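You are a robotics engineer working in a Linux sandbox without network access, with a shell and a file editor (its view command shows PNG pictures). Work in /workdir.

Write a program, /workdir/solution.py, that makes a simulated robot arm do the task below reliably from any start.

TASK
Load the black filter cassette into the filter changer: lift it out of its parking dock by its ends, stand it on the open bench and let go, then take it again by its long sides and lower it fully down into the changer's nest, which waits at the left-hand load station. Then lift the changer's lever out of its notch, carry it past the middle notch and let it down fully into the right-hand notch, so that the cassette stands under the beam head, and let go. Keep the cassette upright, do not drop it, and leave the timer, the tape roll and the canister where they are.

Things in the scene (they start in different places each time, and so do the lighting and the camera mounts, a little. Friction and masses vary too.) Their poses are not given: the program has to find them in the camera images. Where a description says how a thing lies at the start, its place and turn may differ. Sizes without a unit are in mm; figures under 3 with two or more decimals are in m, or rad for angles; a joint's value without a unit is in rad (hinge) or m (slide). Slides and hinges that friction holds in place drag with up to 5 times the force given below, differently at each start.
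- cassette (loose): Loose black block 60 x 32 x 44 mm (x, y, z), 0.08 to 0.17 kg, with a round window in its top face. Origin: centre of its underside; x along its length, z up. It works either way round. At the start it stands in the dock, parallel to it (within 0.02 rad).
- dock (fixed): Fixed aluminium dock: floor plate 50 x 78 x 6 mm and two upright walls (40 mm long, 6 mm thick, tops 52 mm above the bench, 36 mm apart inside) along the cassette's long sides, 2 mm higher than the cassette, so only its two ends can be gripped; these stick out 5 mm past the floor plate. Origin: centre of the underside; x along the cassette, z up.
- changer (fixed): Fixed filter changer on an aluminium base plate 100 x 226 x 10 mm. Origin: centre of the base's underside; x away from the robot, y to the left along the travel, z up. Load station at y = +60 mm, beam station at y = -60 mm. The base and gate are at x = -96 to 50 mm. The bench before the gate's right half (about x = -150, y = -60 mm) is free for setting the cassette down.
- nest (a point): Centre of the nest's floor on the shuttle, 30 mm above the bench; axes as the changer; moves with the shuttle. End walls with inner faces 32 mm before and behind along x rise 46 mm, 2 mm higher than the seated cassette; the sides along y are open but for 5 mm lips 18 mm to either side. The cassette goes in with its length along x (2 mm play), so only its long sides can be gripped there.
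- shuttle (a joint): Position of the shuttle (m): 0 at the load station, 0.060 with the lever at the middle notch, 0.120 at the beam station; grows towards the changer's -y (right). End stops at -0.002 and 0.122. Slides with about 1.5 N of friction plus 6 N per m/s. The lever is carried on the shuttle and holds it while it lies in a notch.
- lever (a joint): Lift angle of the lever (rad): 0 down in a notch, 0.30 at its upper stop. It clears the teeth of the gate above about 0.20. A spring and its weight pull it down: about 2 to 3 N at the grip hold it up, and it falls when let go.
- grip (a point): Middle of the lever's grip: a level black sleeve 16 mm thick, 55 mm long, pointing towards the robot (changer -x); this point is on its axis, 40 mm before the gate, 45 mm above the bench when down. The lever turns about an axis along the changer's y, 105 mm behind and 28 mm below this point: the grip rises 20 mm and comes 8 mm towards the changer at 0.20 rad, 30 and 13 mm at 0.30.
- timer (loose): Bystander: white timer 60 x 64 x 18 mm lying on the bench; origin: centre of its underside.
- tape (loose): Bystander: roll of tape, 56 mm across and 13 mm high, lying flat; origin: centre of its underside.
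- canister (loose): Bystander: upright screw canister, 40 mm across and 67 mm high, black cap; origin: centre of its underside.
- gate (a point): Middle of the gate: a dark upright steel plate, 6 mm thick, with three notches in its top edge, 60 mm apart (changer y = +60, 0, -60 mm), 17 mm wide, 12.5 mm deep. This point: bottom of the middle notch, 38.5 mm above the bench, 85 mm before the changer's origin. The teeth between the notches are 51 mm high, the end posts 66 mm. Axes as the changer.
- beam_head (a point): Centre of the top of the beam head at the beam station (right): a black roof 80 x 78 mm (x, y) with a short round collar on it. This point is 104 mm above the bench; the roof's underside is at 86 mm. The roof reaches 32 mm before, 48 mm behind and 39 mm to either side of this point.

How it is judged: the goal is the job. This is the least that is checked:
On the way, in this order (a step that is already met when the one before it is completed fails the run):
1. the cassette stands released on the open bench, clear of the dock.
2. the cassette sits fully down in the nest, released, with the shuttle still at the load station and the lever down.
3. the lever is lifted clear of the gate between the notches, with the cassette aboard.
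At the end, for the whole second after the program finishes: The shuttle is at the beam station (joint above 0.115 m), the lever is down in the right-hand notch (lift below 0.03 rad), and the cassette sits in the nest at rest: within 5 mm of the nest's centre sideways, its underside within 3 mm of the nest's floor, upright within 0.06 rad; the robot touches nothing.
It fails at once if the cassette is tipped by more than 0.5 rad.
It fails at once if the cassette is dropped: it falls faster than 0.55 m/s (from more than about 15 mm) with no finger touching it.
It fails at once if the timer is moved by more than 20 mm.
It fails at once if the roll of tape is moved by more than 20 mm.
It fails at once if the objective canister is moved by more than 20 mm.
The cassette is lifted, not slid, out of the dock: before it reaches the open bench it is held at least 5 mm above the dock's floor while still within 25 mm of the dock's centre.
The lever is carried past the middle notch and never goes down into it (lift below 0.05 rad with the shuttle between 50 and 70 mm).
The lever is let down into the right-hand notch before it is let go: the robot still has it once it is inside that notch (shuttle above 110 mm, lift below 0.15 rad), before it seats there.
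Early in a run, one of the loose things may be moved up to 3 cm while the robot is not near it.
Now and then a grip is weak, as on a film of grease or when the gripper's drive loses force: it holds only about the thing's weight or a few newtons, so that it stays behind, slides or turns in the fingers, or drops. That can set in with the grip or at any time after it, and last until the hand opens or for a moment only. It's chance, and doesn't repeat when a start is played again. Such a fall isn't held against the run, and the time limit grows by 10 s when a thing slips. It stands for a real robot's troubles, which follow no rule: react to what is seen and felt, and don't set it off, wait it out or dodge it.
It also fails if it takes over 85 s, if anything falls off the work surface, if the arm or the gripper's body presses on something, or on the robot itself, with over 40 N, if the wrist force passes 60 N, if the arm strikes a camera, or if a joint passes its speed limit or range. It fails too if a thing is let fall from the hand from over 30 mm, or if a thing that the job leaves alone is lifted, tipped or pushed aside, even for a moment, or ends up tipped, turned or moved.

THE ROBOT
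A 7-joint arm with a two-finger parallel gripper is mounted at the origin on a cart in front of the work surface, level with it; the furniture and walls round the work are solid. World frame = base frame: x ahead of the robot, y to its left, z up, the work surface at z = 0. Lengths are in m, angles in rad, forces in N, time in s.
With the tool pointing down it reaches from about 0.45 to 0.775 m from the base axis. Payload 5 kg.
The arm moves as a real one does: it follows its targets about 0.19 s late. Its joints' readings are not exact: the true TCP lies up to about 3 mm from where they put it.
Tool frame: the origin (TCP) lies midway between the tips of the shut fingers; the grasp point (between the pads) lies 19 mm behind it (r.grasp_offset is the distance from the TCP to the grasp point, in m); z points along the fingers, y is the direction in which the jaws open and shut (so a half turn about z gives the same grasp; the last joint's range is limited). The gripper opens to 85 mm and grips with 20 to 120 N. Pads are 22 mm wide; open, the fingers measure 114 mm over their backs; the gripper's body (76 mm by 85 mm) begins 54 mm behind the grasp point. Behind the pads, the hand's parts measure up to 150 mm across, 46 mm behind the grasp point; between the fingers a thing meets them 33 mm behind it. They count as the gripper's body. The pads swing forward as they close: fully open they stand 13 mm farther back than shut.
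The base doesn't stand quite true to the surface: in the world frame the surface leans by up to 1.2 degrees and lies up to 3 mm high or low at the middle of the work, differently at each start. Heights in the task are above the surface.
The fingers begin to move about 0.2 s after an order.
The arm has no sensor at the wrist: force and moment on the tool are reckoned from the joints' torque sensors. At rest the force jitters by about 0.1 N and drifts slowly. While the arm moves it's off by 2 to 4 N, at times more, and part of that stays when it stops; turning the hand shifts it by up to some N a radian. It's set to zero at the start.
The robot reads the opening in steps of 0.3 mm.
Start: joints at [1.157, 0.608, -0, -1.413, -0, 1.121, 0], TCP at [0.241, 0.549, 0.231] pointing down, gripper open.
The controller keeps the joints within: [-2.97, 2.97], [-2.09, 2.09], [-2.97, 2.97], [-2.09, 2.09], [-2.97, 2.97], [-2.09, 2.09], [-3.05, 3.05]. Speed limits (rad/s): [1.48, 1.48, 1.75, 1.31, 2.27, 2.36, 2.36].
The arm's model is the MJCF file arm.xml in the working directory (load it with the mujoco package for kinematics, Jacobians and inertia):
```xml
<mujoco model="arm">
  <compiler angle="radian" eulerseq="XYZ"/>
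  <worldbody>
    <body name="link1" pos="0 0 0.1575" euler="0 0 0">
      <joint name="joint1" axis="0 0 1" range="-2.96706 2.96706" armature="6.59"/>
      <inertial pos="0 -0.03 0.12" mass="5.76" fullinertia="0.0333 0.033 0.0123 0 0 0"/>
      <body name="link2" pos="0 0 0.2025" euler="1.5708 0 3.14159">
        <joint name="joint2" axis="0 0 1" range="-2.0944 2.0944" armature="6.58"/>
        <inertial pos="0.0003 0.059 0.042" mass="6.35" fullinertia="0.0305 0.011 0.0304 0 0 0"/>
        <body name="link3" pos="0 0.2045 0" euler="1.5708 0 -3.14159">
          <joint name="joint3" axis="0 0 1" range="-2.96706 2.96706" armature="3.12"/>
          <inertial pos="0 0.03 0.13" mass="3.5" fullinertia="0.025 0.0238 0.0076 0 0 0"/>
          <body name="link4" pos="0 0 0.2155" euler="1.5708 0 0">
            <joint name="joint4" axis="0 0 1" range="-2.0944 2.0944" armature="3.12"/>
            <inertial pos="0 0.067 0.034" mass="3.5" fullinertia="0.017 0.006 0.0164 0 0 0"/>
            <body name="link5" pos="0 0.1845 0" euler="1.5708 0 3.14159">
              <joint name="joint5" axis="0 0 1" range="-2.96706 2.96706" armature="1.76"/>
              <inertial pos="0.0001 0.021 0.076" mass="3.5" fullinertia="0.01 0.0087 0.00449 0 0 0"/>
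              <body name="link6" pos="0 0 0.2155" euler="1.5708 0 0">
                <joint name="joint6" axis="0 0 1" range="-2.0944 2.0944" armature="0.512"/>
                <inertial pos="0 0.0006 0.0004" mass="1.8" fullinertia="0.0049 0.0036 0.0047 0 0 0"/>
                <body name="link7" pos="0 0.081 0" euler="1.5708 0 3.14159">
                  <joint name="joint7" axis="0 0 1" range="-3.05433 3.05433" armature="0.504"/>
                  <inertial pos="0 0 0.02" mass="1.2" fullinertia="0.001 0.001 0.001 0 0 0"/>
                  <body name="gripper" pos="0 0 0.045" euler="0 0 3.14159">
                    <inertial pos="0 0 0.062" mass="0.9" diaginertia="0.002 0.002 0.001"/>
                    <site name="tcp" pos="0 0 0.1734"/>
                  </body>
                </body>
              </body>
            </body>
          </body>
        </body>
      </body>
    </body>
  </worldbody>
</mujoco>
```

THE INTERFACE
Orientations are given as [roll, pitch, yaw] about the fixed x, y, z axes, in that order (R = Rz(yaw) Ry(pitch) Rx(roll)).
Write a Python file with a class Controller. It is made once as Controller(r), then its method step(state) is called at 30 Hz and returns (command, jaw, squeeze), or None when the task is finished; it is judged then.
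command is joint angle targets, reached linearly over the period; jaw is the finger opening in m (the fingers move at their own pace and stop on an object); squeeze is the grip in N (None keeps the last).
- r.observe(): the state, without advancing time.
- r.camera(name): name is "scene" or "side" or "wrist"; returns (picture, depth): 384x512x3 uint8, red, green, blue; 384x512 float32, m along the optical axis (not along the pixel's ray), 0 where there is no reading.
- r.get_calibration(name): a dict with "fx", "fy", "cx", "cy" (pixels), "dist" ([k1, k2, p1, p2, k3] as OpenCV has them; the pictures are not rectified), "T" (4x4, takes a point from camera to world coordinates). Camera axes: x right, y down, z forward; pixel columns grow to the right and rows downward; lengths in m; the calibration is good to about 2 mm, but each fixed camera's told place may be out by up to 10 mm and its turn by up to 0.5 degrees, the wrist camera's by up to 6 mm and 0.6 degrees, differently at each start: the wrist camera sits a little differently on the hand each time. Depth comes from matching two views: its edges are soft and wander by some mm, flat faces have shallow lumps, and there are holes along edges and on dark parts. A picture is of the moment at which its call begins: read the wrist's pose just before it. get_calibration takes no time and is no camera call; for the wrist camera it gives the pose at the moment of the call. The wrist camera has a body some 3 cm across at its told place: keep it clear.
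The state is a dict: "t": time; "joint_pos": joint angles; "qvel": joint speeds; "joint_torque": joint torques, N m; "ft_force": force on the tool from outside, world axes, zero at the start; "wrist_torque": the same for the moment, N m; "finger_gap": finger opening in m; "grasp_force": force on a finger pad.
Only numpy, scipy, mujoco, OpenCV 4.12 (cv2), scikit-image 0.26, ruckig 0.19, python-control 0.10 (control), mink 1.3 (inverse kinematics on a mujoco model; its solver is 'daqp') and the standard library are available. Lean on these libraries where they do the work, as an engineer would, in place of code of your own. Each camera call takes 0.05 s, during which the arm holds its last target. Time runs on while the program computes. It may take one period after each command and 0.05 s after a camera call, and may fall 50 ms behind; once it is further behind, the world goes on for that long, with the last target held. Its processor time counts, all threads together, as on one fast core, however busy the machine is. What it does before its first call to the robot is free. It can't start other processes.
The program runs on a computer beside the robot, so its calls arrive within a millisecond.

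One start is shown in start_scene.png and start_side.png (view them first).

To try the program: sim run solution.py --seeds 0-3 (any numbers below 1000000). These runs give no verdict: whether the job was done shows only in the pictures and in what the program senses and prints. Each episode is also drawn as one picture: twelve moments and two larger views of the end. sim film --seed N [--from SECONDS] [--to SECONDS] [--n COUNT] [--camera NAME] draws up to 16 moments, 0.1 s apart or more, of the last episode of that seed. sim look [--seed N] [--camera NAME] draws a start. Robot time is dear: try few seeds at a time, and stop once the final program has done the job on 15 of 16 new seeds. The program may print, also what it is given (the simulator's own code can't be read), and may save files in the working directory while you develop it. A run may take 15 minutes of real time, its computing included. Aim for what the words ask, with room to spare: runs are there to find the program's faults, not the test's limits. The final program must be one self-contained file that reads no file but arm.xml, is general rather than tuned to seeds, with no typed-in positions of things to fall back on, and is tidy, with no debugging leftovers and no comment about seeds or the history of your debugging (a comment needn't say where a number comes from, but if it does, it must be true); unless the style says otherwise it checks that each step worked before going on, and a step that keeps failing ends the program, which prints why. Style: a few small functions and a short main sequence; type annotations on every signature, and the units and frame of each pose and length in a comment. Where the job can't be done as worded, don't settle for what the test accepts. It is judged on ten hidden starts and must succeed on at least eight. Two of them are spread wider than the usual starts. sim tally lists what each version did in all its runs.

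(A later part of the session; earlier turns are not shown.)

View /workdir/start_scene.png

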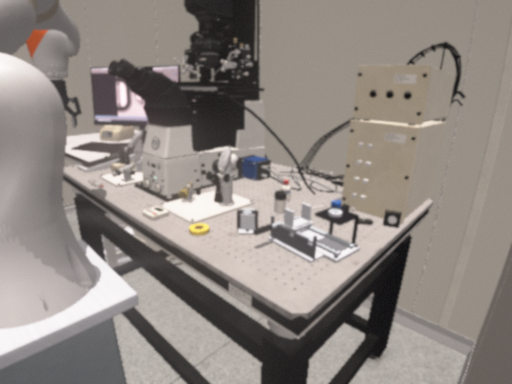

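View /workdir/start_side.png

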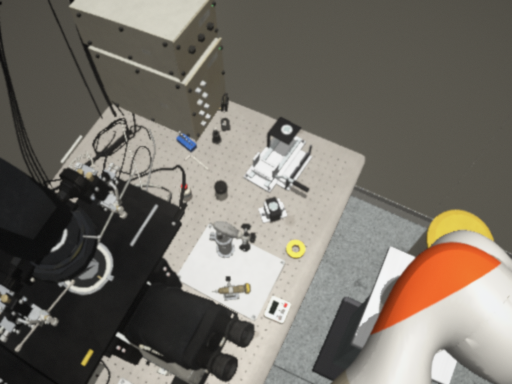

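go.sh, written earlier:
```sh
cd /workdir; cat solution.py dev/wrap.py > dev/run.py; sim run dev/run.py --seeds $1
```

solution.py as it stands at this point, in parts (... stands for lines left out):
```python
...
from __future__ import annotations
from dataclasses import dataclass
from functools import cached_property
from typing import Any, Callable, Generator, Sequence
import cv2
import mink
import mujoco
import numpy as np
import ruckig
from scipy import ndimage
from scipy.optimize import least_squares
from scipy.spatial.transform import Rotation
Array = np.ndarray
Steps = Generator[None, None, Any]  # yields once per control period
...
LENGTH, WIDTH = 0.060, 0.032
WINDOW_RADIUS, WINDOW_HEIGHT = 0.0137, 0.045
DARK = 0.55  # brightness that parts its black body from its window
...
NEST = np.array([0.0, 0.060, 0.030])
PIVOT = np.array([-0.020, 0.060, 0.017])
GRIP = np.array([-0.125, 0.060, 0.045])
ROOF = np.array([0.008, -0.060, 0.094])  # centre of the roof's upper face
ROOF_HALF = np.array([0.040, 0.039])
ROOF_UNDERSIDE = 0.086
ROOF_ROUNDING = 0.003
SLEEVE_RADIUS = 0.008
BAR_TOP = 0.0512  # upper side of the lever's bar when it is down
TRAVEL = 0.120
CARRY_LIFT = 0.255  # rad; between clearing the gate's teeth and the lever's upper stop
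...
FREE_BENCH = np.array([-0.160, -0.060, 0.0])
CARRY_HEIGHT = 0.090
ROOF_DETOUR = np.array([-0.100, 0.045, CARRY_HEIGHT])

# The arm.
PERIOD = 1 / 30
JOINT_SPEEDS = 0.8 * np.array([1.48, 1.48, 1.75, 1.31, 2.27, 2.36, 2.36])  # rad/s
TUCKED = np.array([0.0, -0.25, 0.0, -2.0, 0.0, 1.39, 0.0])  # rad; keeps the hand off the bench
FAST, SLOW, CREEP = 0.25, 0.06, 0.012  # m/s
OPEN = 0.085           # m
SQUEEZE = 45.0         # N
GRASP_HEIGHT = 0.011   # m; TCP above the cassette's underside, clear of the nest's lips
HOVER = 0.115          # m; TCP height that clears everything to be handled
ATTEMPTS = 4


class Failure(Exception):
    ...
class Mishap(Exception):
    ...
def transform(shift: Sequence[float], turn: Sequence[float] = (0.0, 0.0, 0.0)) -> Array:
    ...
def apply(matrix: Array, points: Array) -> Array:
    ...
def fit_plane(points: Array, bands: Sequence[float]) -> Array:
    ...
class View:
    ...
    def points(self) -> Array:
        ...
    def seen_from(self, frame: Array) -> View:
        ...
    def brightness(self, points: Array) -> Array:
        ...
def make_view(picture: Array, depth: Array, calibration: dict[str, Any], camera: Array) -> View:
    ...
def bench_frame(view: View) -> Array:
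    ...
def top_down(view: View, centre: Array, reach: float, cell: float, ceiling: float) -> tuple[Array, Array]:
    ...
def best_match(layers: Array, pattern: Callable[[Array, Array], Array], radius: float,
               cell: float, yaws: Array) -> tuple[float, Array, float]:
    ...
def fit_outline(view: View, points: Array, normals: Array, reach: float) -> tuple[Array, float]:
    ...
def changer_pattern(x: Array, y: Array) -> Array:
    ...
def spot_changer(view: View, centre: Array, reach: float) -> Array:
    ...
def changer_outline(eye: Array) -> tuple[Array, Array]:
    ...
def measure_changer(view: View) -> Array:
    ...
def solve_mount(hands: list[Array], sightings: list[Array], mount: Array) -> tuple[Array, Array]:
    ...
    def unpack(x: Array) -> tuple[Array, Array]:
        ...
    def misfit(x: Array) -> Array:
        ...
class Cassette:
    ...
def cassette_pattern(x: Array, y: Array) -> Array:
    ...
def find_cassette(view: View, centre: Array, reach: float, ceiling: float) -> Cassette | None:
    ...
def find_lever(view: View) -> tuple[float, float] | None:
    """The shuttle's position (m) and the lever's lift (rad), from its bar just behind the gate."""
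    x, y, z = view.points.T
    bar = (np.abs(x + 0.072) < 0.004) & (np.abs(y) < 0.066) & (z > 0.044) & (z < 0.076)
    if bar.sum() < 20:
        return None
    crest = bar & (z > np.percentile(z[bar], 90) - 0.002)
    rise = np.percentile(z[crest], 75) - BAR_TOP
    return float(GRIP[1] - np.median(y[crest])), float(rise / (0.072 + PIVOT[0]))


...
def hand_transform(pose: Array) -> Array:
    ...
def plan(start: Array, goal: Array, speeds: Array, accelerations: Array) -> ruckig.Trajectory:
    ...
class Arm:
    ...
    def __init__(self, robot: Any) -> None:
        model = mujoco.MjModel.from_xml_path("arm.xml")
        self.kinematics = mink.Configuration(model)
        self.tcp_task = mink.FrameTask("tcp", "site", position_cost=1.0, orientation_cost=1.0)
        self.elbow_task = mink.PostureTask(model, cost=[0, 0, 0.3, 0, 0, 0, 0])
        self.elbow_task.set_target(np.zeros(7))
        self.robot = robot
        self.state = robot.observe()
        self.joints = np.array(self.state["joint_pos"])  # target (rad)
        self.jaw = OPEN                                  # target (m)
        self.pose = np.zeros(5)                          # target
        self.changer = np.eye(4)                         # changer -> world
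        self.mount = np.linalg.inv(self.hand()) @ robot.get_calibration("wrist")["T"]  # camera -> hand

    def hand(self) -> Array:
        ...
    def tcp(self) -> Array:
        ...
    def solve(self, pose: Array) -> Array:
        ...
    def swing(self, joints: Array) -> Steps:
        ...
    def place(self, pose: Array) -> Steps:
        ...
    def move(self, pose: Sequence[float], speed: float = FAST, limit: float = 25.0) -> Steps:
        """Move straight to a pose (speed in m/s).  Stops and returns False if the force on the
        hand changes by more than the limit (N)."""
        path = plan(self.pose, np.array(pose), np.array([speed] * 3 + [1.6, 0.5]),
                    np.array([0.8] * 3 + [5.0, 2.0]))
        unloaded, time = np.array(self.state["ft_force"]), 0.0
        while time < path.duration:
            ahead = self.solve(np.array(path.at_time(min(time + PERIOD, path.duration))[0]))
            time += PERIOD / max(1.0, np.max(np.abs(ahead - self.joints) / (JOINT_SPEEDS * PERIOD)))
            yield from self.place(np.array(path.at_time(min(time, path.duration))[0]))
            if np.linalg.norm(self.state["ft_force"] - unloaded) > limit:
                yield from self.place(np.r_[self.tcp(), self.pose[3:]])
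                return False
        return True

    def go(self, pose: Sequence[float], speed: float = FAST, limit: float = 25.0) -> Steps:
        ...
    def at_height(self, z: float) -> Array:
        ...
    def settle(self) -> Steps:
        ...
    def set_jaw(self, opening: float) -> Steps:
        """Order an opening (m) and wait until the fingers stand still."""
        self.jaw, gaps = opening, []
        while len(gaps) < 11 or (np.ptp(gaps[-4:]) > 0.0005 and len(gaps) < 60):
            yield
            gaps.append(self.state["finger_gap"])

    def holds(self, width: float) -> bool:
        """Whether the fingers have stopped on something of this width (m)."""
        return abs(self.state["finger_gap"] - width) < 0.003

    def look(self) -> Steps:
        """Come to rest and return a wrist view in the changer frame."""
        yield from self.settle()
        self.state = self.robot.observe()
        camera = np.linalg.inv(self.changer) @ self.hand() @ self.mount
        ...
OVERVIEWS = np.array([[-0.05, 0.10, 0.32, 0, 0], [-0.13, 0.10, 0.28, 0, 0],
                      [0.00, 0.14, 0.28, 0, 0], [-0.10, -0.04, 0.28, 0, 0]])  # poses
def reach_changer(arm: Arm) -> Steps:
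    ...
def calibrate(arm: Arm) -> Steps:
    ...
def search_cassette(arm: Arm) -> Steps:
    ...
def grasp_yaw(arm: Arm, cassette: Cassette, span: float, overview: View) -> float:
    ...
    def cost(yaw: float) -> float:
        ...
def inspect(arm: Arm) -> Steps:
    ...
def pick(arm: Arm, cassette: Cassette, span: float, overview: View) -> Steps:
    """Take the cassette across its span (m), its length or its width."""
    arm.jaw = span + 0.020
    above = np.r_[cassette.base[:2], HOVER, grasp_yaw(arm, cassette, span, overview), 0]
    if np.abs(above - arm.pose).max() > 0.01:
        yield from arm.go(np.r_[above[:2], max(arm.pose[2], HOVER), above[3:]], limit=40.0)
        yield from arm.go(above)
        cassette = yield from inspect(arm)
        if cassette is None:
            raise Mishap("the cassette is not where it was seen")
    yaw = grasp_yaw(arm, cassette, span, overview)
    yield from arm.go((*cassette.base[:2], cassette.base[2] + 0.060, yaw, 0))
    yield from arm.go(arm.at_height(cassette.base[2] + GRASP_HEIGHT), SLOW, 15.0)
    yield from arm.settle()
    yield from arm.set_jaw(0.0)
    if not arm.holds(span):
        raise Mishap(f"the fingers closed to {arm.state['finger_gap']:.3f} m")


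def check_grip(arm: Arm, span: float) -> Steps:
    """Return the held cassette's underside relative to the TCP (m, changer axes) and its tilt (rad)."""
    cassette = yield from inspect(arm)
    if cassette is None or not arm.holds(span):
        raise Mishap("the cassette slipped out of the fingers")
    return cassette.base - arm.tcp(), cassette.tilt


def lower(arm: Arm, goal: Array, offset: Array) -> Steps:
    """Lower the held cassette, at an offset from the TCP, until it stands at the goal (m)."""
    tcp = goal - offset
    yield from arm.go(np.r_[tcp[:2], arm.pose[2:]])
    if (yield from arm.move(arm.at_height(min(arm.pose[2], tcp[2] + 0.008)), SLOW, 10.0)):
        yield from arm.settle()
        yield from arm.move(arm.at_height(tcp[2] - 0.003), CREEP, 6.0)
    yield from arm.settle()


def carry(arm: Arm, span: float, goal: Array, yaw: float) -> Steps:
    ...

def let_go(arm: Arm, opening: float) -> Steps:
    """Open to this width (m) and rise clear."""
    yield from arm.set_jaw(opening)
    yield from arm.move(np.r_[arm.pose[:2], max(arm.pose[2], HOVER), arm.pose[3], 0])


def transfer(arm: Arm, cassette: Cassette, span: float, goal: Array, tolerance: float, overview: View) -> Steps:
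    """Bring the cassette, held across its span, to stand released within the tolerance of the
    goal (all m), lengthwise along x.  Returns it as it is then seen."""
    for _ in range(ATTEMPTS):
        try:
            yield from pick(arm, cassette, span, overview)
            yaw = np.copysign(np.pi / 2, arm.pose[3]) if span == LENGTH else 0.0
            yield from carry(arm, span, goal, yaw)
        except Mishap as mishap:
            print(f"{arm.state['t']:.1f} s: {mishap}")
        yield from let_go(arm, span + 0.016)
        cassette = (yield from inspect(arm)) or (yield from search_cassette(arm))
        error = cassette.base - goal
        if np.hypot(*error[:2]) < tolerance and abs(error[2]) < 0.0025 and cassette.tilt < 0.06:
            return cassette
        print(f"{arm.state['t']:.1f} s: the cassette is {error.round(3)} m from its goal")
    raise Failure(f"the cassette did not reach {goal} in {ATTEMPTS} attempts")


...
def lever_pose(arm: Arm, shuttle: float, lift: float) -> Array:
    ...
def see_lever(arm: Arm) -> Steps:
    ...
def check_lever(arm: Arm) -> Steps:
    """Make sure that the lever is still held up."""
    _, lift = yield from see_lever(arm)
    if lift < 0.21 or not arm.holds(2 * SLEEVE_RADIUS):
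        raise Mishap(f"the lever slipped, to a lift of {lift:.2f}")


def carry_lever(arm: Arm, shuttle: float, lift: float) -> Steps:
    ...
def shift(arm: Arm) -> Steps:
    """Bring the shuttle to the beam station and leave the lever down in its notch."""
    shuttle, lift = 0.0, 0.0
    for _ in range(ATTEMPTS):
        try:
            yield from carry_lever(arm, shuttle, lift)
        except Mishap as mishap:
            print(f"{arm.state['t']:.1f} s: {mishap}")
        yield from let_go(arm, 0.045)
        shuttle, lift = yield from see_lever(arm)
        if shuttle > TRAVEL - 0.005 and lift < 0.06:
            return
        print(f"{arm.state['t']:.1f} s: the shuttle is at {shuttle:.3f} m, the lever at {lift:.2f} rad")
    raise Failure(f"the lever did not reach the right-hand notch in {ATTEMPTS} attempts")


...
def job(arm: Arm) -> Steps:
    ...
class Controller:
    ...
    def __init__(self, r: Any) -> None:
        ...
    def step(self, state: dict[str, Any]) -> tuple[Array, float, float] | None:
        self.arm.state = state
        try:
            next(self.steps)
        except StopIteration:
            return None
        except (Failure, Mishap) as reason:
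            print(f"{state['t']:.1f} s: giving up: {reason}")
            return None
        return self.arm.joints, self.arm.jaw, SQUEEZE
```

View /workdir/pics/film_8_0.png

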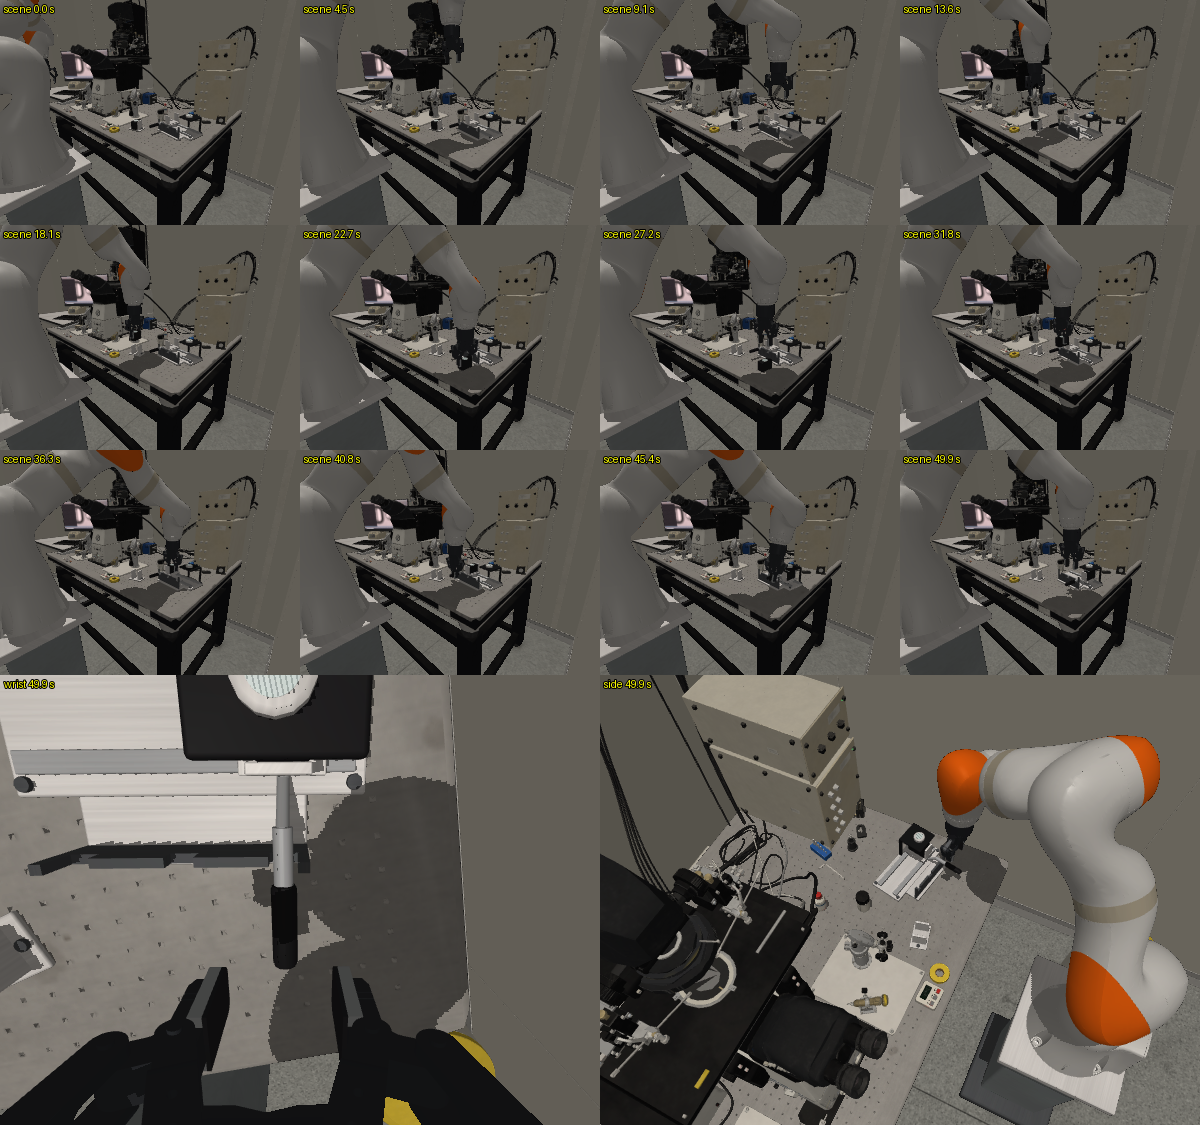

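```bash
cd /workdir; python - <<'E'
s=open('solution.py').read()
def rep(a,b):
    global s
    assert s.count(a)==1,(a,s.count(a)); s=s.replace(a,b)
rep("0.25, 0.06, 0.012  # m/s","0.25, 0.06, 0.003  # m/s")
rep("SQUEEZE = 45.0         # N","FIRM, LIGHT = 45.0, 20.0  # N; the light squeeze gives way if the cassette is pressed down")
rep("""        self.pose = np.zeros(5) ""","""        self.squeeze = FIRM                              # target (N)
        self.span = 0.0                                  # width of the thing held (m), 0 for none
        self.pose = np.zeros(5) """)
rep("self.arm.jaw, SQUEEZE","self.arm.jaw, self.arm.squeeze")
rep("""            if np.linalg.norm(self.state["ft_force"] - unloaded) > limit:
                yield from self.place(np.r_[self.tcp(), self.pose[3:]])
                return False
""","""            if np.linalg.norm(self.state["ft_force"] - unloaded) > limit or self.lost_grip():
                yield from self.place(np.r_[self.tcp(), self.pose[3:]])
                self.check_gap()
                return False
""")
rep('''    def holds(self, width: float) -> bool:
        """Whether the fingers have stopped on something of this width (m)."""
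        return abs(self.state["finger_gap"] - width) < 0.003
''','''    def grip(self, span: float) -> Steps:
        """Close on a thing of this width (m)."""
        yield from self.settle()
        self.squeeze = FIRM
        yield from self.set_jaw(0.0)
        self.span = span
        self.check_gap()

    def release(self, opening: float) -> Steps:
        """Open to this width (m) and rise clear."""
        self.span = 0.0
        yield from self.set_jaw(opening)
        yield from self.go(np.r_[self.pose[:2], max(self.pose[2], HOVER), self.pose[3], 0])

    def lost_grip(self) -> bool:
        """Whether the fingers should be holding something and do not stand at its width."""
        return self.span > 0 and abs(self.state["finger_gap"] - self.span) > 0.004

    def check_gap(self) -> None:
        """Raise a mishap if the grip is lost."""
        if self.lost_grip():
            raise Mishap(f"the fingers stand at {self.state['finger_gap']:.3f} m, not {self.span} m")
''')
rep('''    yield from arm.settle()
    yield from arm.set_jaw(0.0)
    if not arm.holds(span):
        raise Mishap(f"the fingers closed to {arm.state['finger_gap']:.3f} m")
''','''    yield from arm.grip(span)
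''')
rep('''    yield from arm.settle()
    yield from arm.set_jaw(0.0)
    if not arm.holds(2 * SLEEVE_RADIUS):
        raise Mishap(f"the fingers closed to {arm.state['finger_gap']:.3f} m")
''','''    yield from arm.grip(2 * SLEEVE_RADIUS)
''')
a=s.index("def check_grip");b=s.index("def transfer")
s=s[:a]+'''def check_grip(arm: Arm) -> Steps:
    """Return the held cassette's underside relative to the TCP (m, changer axes) and its tilt (rad)."""
    cassette = yield from inspect(arm)
    if cassette is None:
        raise Mishap("the cassette is not seen in the fingers")
    return cassette.base - arm.tcp(), cassette.tilt


def lower(arm: Arm, goal: Array, offset: Array) -> Steps:
    """Lower the held cassette, at an offset from the TCP, until it touches down at the goal (m)."""
    arm.squeeze = LIGHT
    yield from arm.go(np.r_[(goal - offset)[:2], arm.pose[2:]])
    yield from arm.go(arm.at_height(min(arm.pose[2], goal[2] - offset[2] + 0.010)), SLOW, 12.0)
    offset, _ = yield from check_grip(arm)
    down = goal[2] - offset[2]
    if (yield from arm.move(arm.at_height(min(arm.pose[2], down + 0.001)), SLOW / 3, 8.0)):
        yield from arm.settle()
        yield from arm.move(arm.at_height(down - 0.0015), CREEP, 5.0)


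def carry(arm: Arm, goal: Array, yaw: float) -> Steps:
    """Lift the gripped cassette and stand it at the goal (m) with the hand at a yaw (rad)."""
    origin = arm.pose[:3] - (0, 0, GRASP_HEIGHT)
    yield from arm.go(arm.at_height(CARRY_HEIGHT + GRASP_HEIGHT), 0.12)
    offset, tilt = yield from check_grip(arm)
    if abs(offset[2] + GRASP_HEIGHT) > 0.003 or tilt > 0.08:
        yield from lower(arm, origin, offset)
        raise Mishap("the cassette slid in the fingers")
    yield from arm.go((*ROOF_DETOUR[:2], arm.pose[2], (arm.pose[3] + yaw) / 2, 0))
    yield from arm.go((*goal[:2], arm.pose[2], yaw, 0))
    offset, tilt = yield from check_grip(arm)
    yield from lower(arm, goal, offset)


'''+s[b:]
rep("carry(arm, span, goal, yaw)","carry(arm, goal, yaw)")
rep("let_go(arm, span + 0.016)","arm.release(span + 0.016)")
rep("let_go(arm, 0.045)","arm.release(0.045)")
rep(" or not arm.holds(2 * SLEEVE_RADIUS):",":")
rep('''    rise = np.percentile(z[crest], 75) - BAR_TOP
    return float(GRIP[1] - np.median(y[crest])), float(rise / (0.072 + PIVOT[0]))
''','''    ahead, above = PIVOT[0] - np.median(x[crest]), np.percentile(z[crest], 75) - PIVOT[2]
    lift = np.arctan2(above, ahead) - np.arcsin((BAR_TOP - PIVOT[2]) / np.hypot(ahead, above))
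    return float(GRIP[1] - np.median(y[crest])), float(lift)
''')
open('solution.py','w').write(s)
E
bash dev/go.sh 1-4
```

```text
seed 1: ran (55.19 s, 1.91 s of it while the program computed)
  peaks (forces smoothed over 0.04 s; joint_speed as a share of its limit): {'wrist_N': 12.79, 'joint_speed': 0.8}
  printed:
      5.0 find_cassette Cassette(base=array([0.0563, 0.2041, 0.0064]), yaw=2.385, tilt=0.013928190992649627) tcp [-0.0546  0.09    0.3187] gap 0.0849 gf 0
      mount [ 2.0906  4.9782 -0.0009] changer [ 0.5893 -0.2938  0.0007] res [array([-0.,  0., -0.]), array([-0.2,  0.1, -0. ]), array([-0., -0.,  0.]), array([ 0.2, -0.1,  0. ])]
      14.3 find_cassette Cassette(base=array([0.0542, 0.2059, 0.0066]), yaw=2.415, tilt=0.003611796649044205) tcp [0.0562 0.2041 0.1156] gap 0.0800 gf 0
    17.4 s: the fingers stand at 0.048 m, not 0.06 m
      19.2 find_cassette Cassette(base=array([0.0543, 0.206 , 0.0066]), yaw=2.415, tilt=0.0024545503530567473) tcp [0.0543 0.2059 0.1144] gap 0.0759 gf 0
    19.2 s: the cassette is [0.214 0.266 0.007] m from its goal
      22.9 find_cassette Cassette(base=array([0.0546, 0.2062, 0.0893]), yaw=2.37, tilt=0.00045035146731417806) tcp [0.0543 0.206  0.1005] gap 0.0593 gf 49
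      25.5 find_cassette Cassette(base=array([-0.1599, -0.0594,  0.0897]), yaw=0.015000000000000013, tilt=0.0037696084562453625) tcp [-0.1599 -0.0598  0.1009] gap 0.0593 gf 49
      27.5 find_cassette Cassette(base=array([-0.16  , -0.0598,  0.0108]), yaw=3.105, tilt=0.008030949415437522) tcp [-0.1601 -0.0603  0.0218] gap 0.0593 gf 49
      30.4 find_cassette Cassette(base=array([-0.1601, -0.0602,  0.0003]), yaw=0.0, tilt=0.0011451343747252293) tcp [-0.1601 -0.0604  0.1145] gap 0.0759 gf 0
      32.4 find_cassette Cassette(base=array([-0.1599, -0.0603,  0.0003]), yaw=0.0, tilt=0.004531139821432427) tcp [-0.1601 -0.0602  0.115 ] gap 0.0521 gf 0
      36.2 find_cassette Cassette(base=array([-0.1597, -0.0603,  0.0893]), yaw=3.15, tilt=0.0056305430716315) tcp [-0.1599 -0.0603  0.1004] gap 0.0314 gf 46
      38.4 find_cassette Cassette(base=array([-0.0001,  0.0599,  0.09  ]), yaw=0.015000000000000013, tilt=0.006219269009034981) tcp [-0.0004  0.06    0.1009] gap 0.0314 gf 46
      39.9 find_cassette Cassette(base=array([-0.0001,  0.06  ,  0.0405]), yaw=3.15, tilt=0.005346509822146125) tcp [-0.0004  0.0601  0.0515] gap 0.0314 gf 46
      42.6 find_cassette Cassette(base=array([-0.0002,  0.06  ,  0.0306]), yaw=0.0, tilt=0.0007829700668872188) tcp [-0.0002  0.06    0.1144] gap 0.0480 gf 0
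      47.2 find_lever (0.00020849611800692613, 0.25688948934454403) tcp [-0.1195  0.0599  0.0524] gap 0.0148 gf 48
      48.4 find_lever (0.03971487869703269, 0.2581892449405988) tcp [-0.1197  0.0206  0.0524] gap 0.0148 gf 49
      50.3 find_lever (0.11961253947326508, 0.25719537612469134) tcp [-0.1199 -0.0595  0.0525] gap 0.0148 gf 49
      53.8 find_lever (0.11957255039804482, -0.0024454182360813537) tcp [-0.1249 -0.06    0.1144] gap 0.0449 gf 0
    53.8 s: done
      key 31592
seed 2: ran (59.7 s, 2.18 s of it while the program computed)
  peaks (forces smoothed over 0.04 s; joint_speed as a share of its limit): {'wrist_N': 13.98, 'joint_speed': 0.8}
  printed:
      5.0 find_cassette Cassette(base=array([-0.1187,  0.2149,  0.006 ]), yaw=0.015, tilt=0.008410645355711729) tcp [-0.0405  0.12    0.3215] gap 0.0849 gf 0
      mount [4.3867 0.4843 0.0015] changer [ 0.588  -0.2795 -0.0028] res [array([-0.1, -0.1,  0. ]), array([-0.1,  0.1, -0. ]), array([ 0. , -0.2, -0. ]), array([0.1, 0.2, 0. ])]
      14.7 find_cassette Cassette(base=array([-0.1185,  0.2143,  0.0063]), yaw=3.18, tilt=0.007372879418600643) tcp [-0.1187  0.2149  0.1154] gap 0.0800 gf 0
      18.5 find_cassette Cassette(base=array([-0.1186,  0.2144,  0.0889]), yaw=3.12, tilt=0.005551481004500258) tcp [-0.1185  0.2143  0.1004] gap 0.0593 gf 49
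      20.9 find_cassette Cassette(base=array([-0.1597, -0.0592,  0.0894]), yaw=3.1350000000000002, tilt=0.000734280654976322) tcp [-0.1597 -0.0594  0.101 ] gap 0.0593 gf 48
      23.0 find_cassette Cassette(base=array([-0.1601, -0.0601,  0.0107]), yaw=3.105, tilt=0.005906297367813307) tcp [-0.16   -0.0602  0.0221] gap 0.0593 gf 48
      26.1 find_cassette Cassette(base=array([-0.1602, -0.0603,  0.    ]), yaw=3.1350000000000002, tilt=0.0032376560237972183) tcp [-0.16   -0.0603  0.1146] gap 0.0759 gf 0
      28.1 find_cassette Cassette(base=array([-0.16  , -0.0598, -0.    ]), yaw=3.15, tilt=0.0024280004299042173) tcp [-0.1602 -0.0602  0.115 ] gap 0.0521 gf 0
      31.9 find_cassette Cassette(base=array([-0.1596, -0.0599,  0.0851]), yaw=-0.06, tilt=0.002929469713747547) tcp [-0.16   -0.0599  0.1005] gap 0.0314 gf 52
      33.9 find_cassette Cassette(base=array([-0.1599, -0.0598,  0.0107]), yaw=-0.015, tilt=0.00279752218520161) tcp [-0.1604 -0.0598  0.0259] gap 0.0314 gf 35
    35.3 s: the cassette slid in the fingers
      36.9 find_cassette Cassette(base=array([-0.1604, -0.06  ,  0.    ]), yaw=0.015000000000000013, tilt=0.00600848689477461) tcp [-0.1603 -0.0599  0.1146] gap 0.0480 gf 0
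    36.9 s: the cassette is [-0.16 -0.12 -0.03] m from its goal
      40.8 find_cassette Cassette(base=array([-0.1601, -0.06  ,  0.0891]), yaw=3.075, tilt=0.004278461141726863) tcp [-0.1604 -0.06    0.1005] gap 0.0314 gf 45
      43.0 find_cassette Cassette(base=array([0.0001, 0.06  , 0.0896]), yaw=3.075, tilt=0.003373613647944732) tcp [-0.0003  0.06    0.1009] gap 0.0314 gf 45
      44.5 find_cassette Cassette(base=array([-0.    ,  0.06  ,  0.0406]), yaw=3.075, tilt=0.00346169800088345) tcp [-0.0005  0.06    0.0518] gap 0.0314 gf 45
      47.4 find_cassette Cassette(base=array([-0.0004,  0.0598,  0.0302]), yaw=3.15, tilt=0.004786240532090727) tcp [-0.0004  0.06    0.1144] gap 0.0480 gf 0
      52.0 find_lever (2.1538402716944627e-05, 0.24713499920341964) tcp [-0.1197  0.0599  0.0524] gap 0.0148 gf 49
      53.2 find_lever (0.03909106867252717, 0.24739185181688306) tcp [-0.1195  0.0208  0.0524] gap 0.0148 gf 49
      55.0 find_lever (0.11901362530536042, 0.24669514173101764) tcp [-0.1193 -0.0592  0.0524] gap 0.0148 gf 48
      58.3 find_lever (0.11970623894146634, -0.003553021495221076) tcp [-0.1249 -0.06    0.1144] gap 0.0449 gf 0
    58.3 s: done
      key 29645
seed 3: ran (51.07 s, 1.93 s of it while the program computed)
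  peaks (forces smoothed over 0.04 s; joint_speed as a share of its limit): {'wrist_N': 15.65, 'joint_speed': 0.8}
  printed:
      5.0 find_cassette Cassette(base=array([-0.1059,  0.1392,  0.006 ]), yaw=2.3099999999999996, tilt=0.009479642822516092) tcp [-0.0388  0.095   0.3185] gap 0.0849 gf 0
      mount [-1.1164  0.4029  0.0014] changer [ 0.6367 -0.2476  0.0019] res [array([-0.2,  0. ,  0. ]), array([ 0.1, -0.1, -0. ]), array([-0.1, -0.1, -0. ]), array([0.1, 0.1, 0. ])]
      14.1 find_cassette Cassette(base=array([-0.1102,  0.1405,  0.006 ]), yaw=2.355, tilt=0.007465999463612826) tcp [-0.1059  0.1392  0.1154] gap 0.0800 gf 0
      17.9 find_cassette Cassette(base=array([-0.1096,  0.1408,  0.0888]), yaw=2.28, tilt=0.00882457076229302) tcp [-0.1102  0.1406  0.1004] gap 0.0597 gf 48
      20.2 find_cassette Cassette(base=array([-0.1598, -0.0593,  0.0893]), yaw=3.045, tilt=0.001988563463881419) tcp [-0.16   -0.0598  0.101 ] gap 0.0597 gf 48
      22.3 find_cassette Cassette(base=array([-0.1601, -0.0599,  0.0103]), yaw=3.105, tilt=0.010184691390190596) tcp [-0.1603 -0.0605  0.0222] gap 0.0597 gf 21
      25.7 find_cassette Cassette(base=array([-0.1603, -0.0604, -0.0001]), yaw=0.0, tilt=0.006271245818552397) tcp [-0.1602 -0.0606  0.1145] gap 0.0759 gf 0
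      27.7 find_cassette Cassette(base=array([-0.1604, -0.0607, -0.0001]), yaw=0.0, tilt=0.006353329555128754) tcp [-0.1603 -0.0604  0.115 ] gap 0.0521 gf 0
      31.5 find_cassette Cassette(base=array([-0.1599, -0.0609,  0.0892]), yaw=3.0900000000000003, tilt=0.0016051753174409769) tcp [-0.1604 -0.0607  0.1005] gap 0.0314 gf 45
      33.8 find_cassette Cassette(base=array([0.0002, 0.0598, 0.0896]), yaw=3.15, tilt=0.002953314303981736) tcp [-0.0003  0.06    0.1009] gap 0.0314 gf 45
      35.3 find_cassette Cassette(base=array([-0.0001,  0.06  ,  0.0405]), yaw=3.075, tilt=0.002687806545560335) tcp [-0.0006  0.0603  0.0519] gap 0.0314 gf 39
      38.3 find_cassette Cassette(base=array([-0.0005,  0.0599,  0.0301]), yaw=3.15, tilt=0.007139292687624734) tcp [-0.0004  0.0602  0.1144] gap 0.0480 gf 0
      42.9 find_lever (0.0007434653597812174, 0.25055706442774656) tcp [-0.1191  0.06    0.0524] gap 0.0145 gf 48
      44.1 find_lever (0.039520804337738635, 0.2477913406092001) tcp [-0.1194  0.0208  0.0524] gap 0.0145 gf 48
      46.0 find_lever (0.1197097260554554, 0.24575649712655684) tcp [-0.1198 -0.0594  0.0524] gap 0.0145 gf 48
      49.6 find_lever (0.11972182552465074, -0.00906366083813459) tcp [-0.1249 -0.06    0.1144] gap 0.0449 gf 0
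    49.6 s: done
      key 25144
seed 4: ran (52.33 s, 1.89 s of it while the program computed)
  peaks (forces smoothed over 0.04 s; joint_speed as a share of its limit): {'wrist_N': 17.23, 'joint_speed': 0.8}
  printed:
      5.0 find_cassette Cassette(base=array([-0.0929,  0.1503,  0.0059]), yaw=2.49, tilt=0.008699801292958947) tcp [-0.0527  0.0955  0.3182] gap 0.0849 gf 0
      mount [-2.2091  1.7423  0.0028] changer [ 0.6022 -0.2514  0.001 ] res [array([-0.1, -0.1,  0. ]), array([-0.5,  0.1, -0. ]), array([ 0. , -0.1, -0. ]), array([0.5, 0.1, 0. ])]
      14.3 find_cassette Cassette(base=array([-0.0993,  0.1496,  0.0056]), yaw=2.565, tilt=0.007108352220146648) tcp [-0.0929  0.1503  0.1154] gap 0.0800 gf 0
      18.1 find_cassette Cassette(base=array([-0.0989,  0.1496,  0.0885]), yaw=2.58, tilt=0.001082494442554976) tcp [-0.0993  0.1496  0.1004] gap 0.0593 gf 49
      20.3 find_cassette Cassette(base=array([-0.1595, -0.0596,  0.089 ]), yaw=3.105, tilt=0.001465393163593116) tcp [-0.1599 -0.0598  0.101 ] gap 0.0593 gf 49
      22.4 find_cassette Cassette(base=array([-0.16  , -0.0598,  0.0107]), yaw=3.105, tilt=0.0025102380325098955) tcp [-0.1604 -0.0602  0.0225] gap 0.0593 gf 49
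      25.8 find_cassette Cassette(base=array([-0.1602, -0.0602, -0.0008]), yaw=0.0, tilt=0.003444093865566641) tcp [-0.1604 -0.0602  0.1146] gap 0.0759 gf 0
      27.8 find_cassette Cassette(base=array([-0.1606, -0.0604, -0.0007]), yaw=-0.015, tilt=0.004657491495492113) tcp [-0.1602 -0.0602  0.115 ] gap 0.0521 gf 0
      31.7 find_cassette Cassette(base=array([-0.1604, -0.0607,  0.0887]), yaw=3.075, tilt=0.002733453136742752) tcp [-0.1606 -0.0604  0.1005] gap 0.0314 gf 45
      33.9 find_cassette Cassette(base=array([-0.    ,  0.0596,  0.0892]), yaw=0.0, tilt=0.005123654933084561) tcp [-0.0003  0.06    0.1009] gap 0.0314 gf 45
      35.5 find_cassette Cassette(base=array([-0.0001,  0.06  ,  0.0405]), yaw=0.0, tilt=0.0043819903142802005) tcp [-0.0004  0.0604  0.0522] gap 0.0314 gf 45
      38.8 find_cassette Cassette(base=array([-0.0002,  0.06  ,  0.0294]), yaw=3.15, tilt=0.002119386584753012) tcp [-0.0002  0.0604  0.1145] gap 0.0480 gf 0
      43.7 find_lever (0.00068178627492093, 0.2301620947326073) tcp [-0.1203  0.0599  0.0525] gap 0.0148 gf 49
      45.3 find_lever (0.040207848442962414, 0.2283723942077357) tcp [-0.1203  0.0203  0.0524] gap 0.0148 gf 49
      47.5 find_lever (0.12050167128982028, 0.22844702848969933) tcp [-0.1203 -0.0598  0.0525] gap 0.0148 gf 49
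      50.9 find_lever (0.11990294089069288, -0.019365500459648133) tcp [-0.1248 -0.06    0.1145] gap 0.0449 gf 0
    50.9 s: done
      key 29861
seed 1 drawn, picture: /workdir/pics/film_12_1.png
seed 2 drawn, picture: /workdir/pics/film_12_2.png
seed 3 drawn, picture: /workdir/pics/film_12_3.png
seed 4 drawn, picture: /workdir/pics/film_12_4.png
4 run
```

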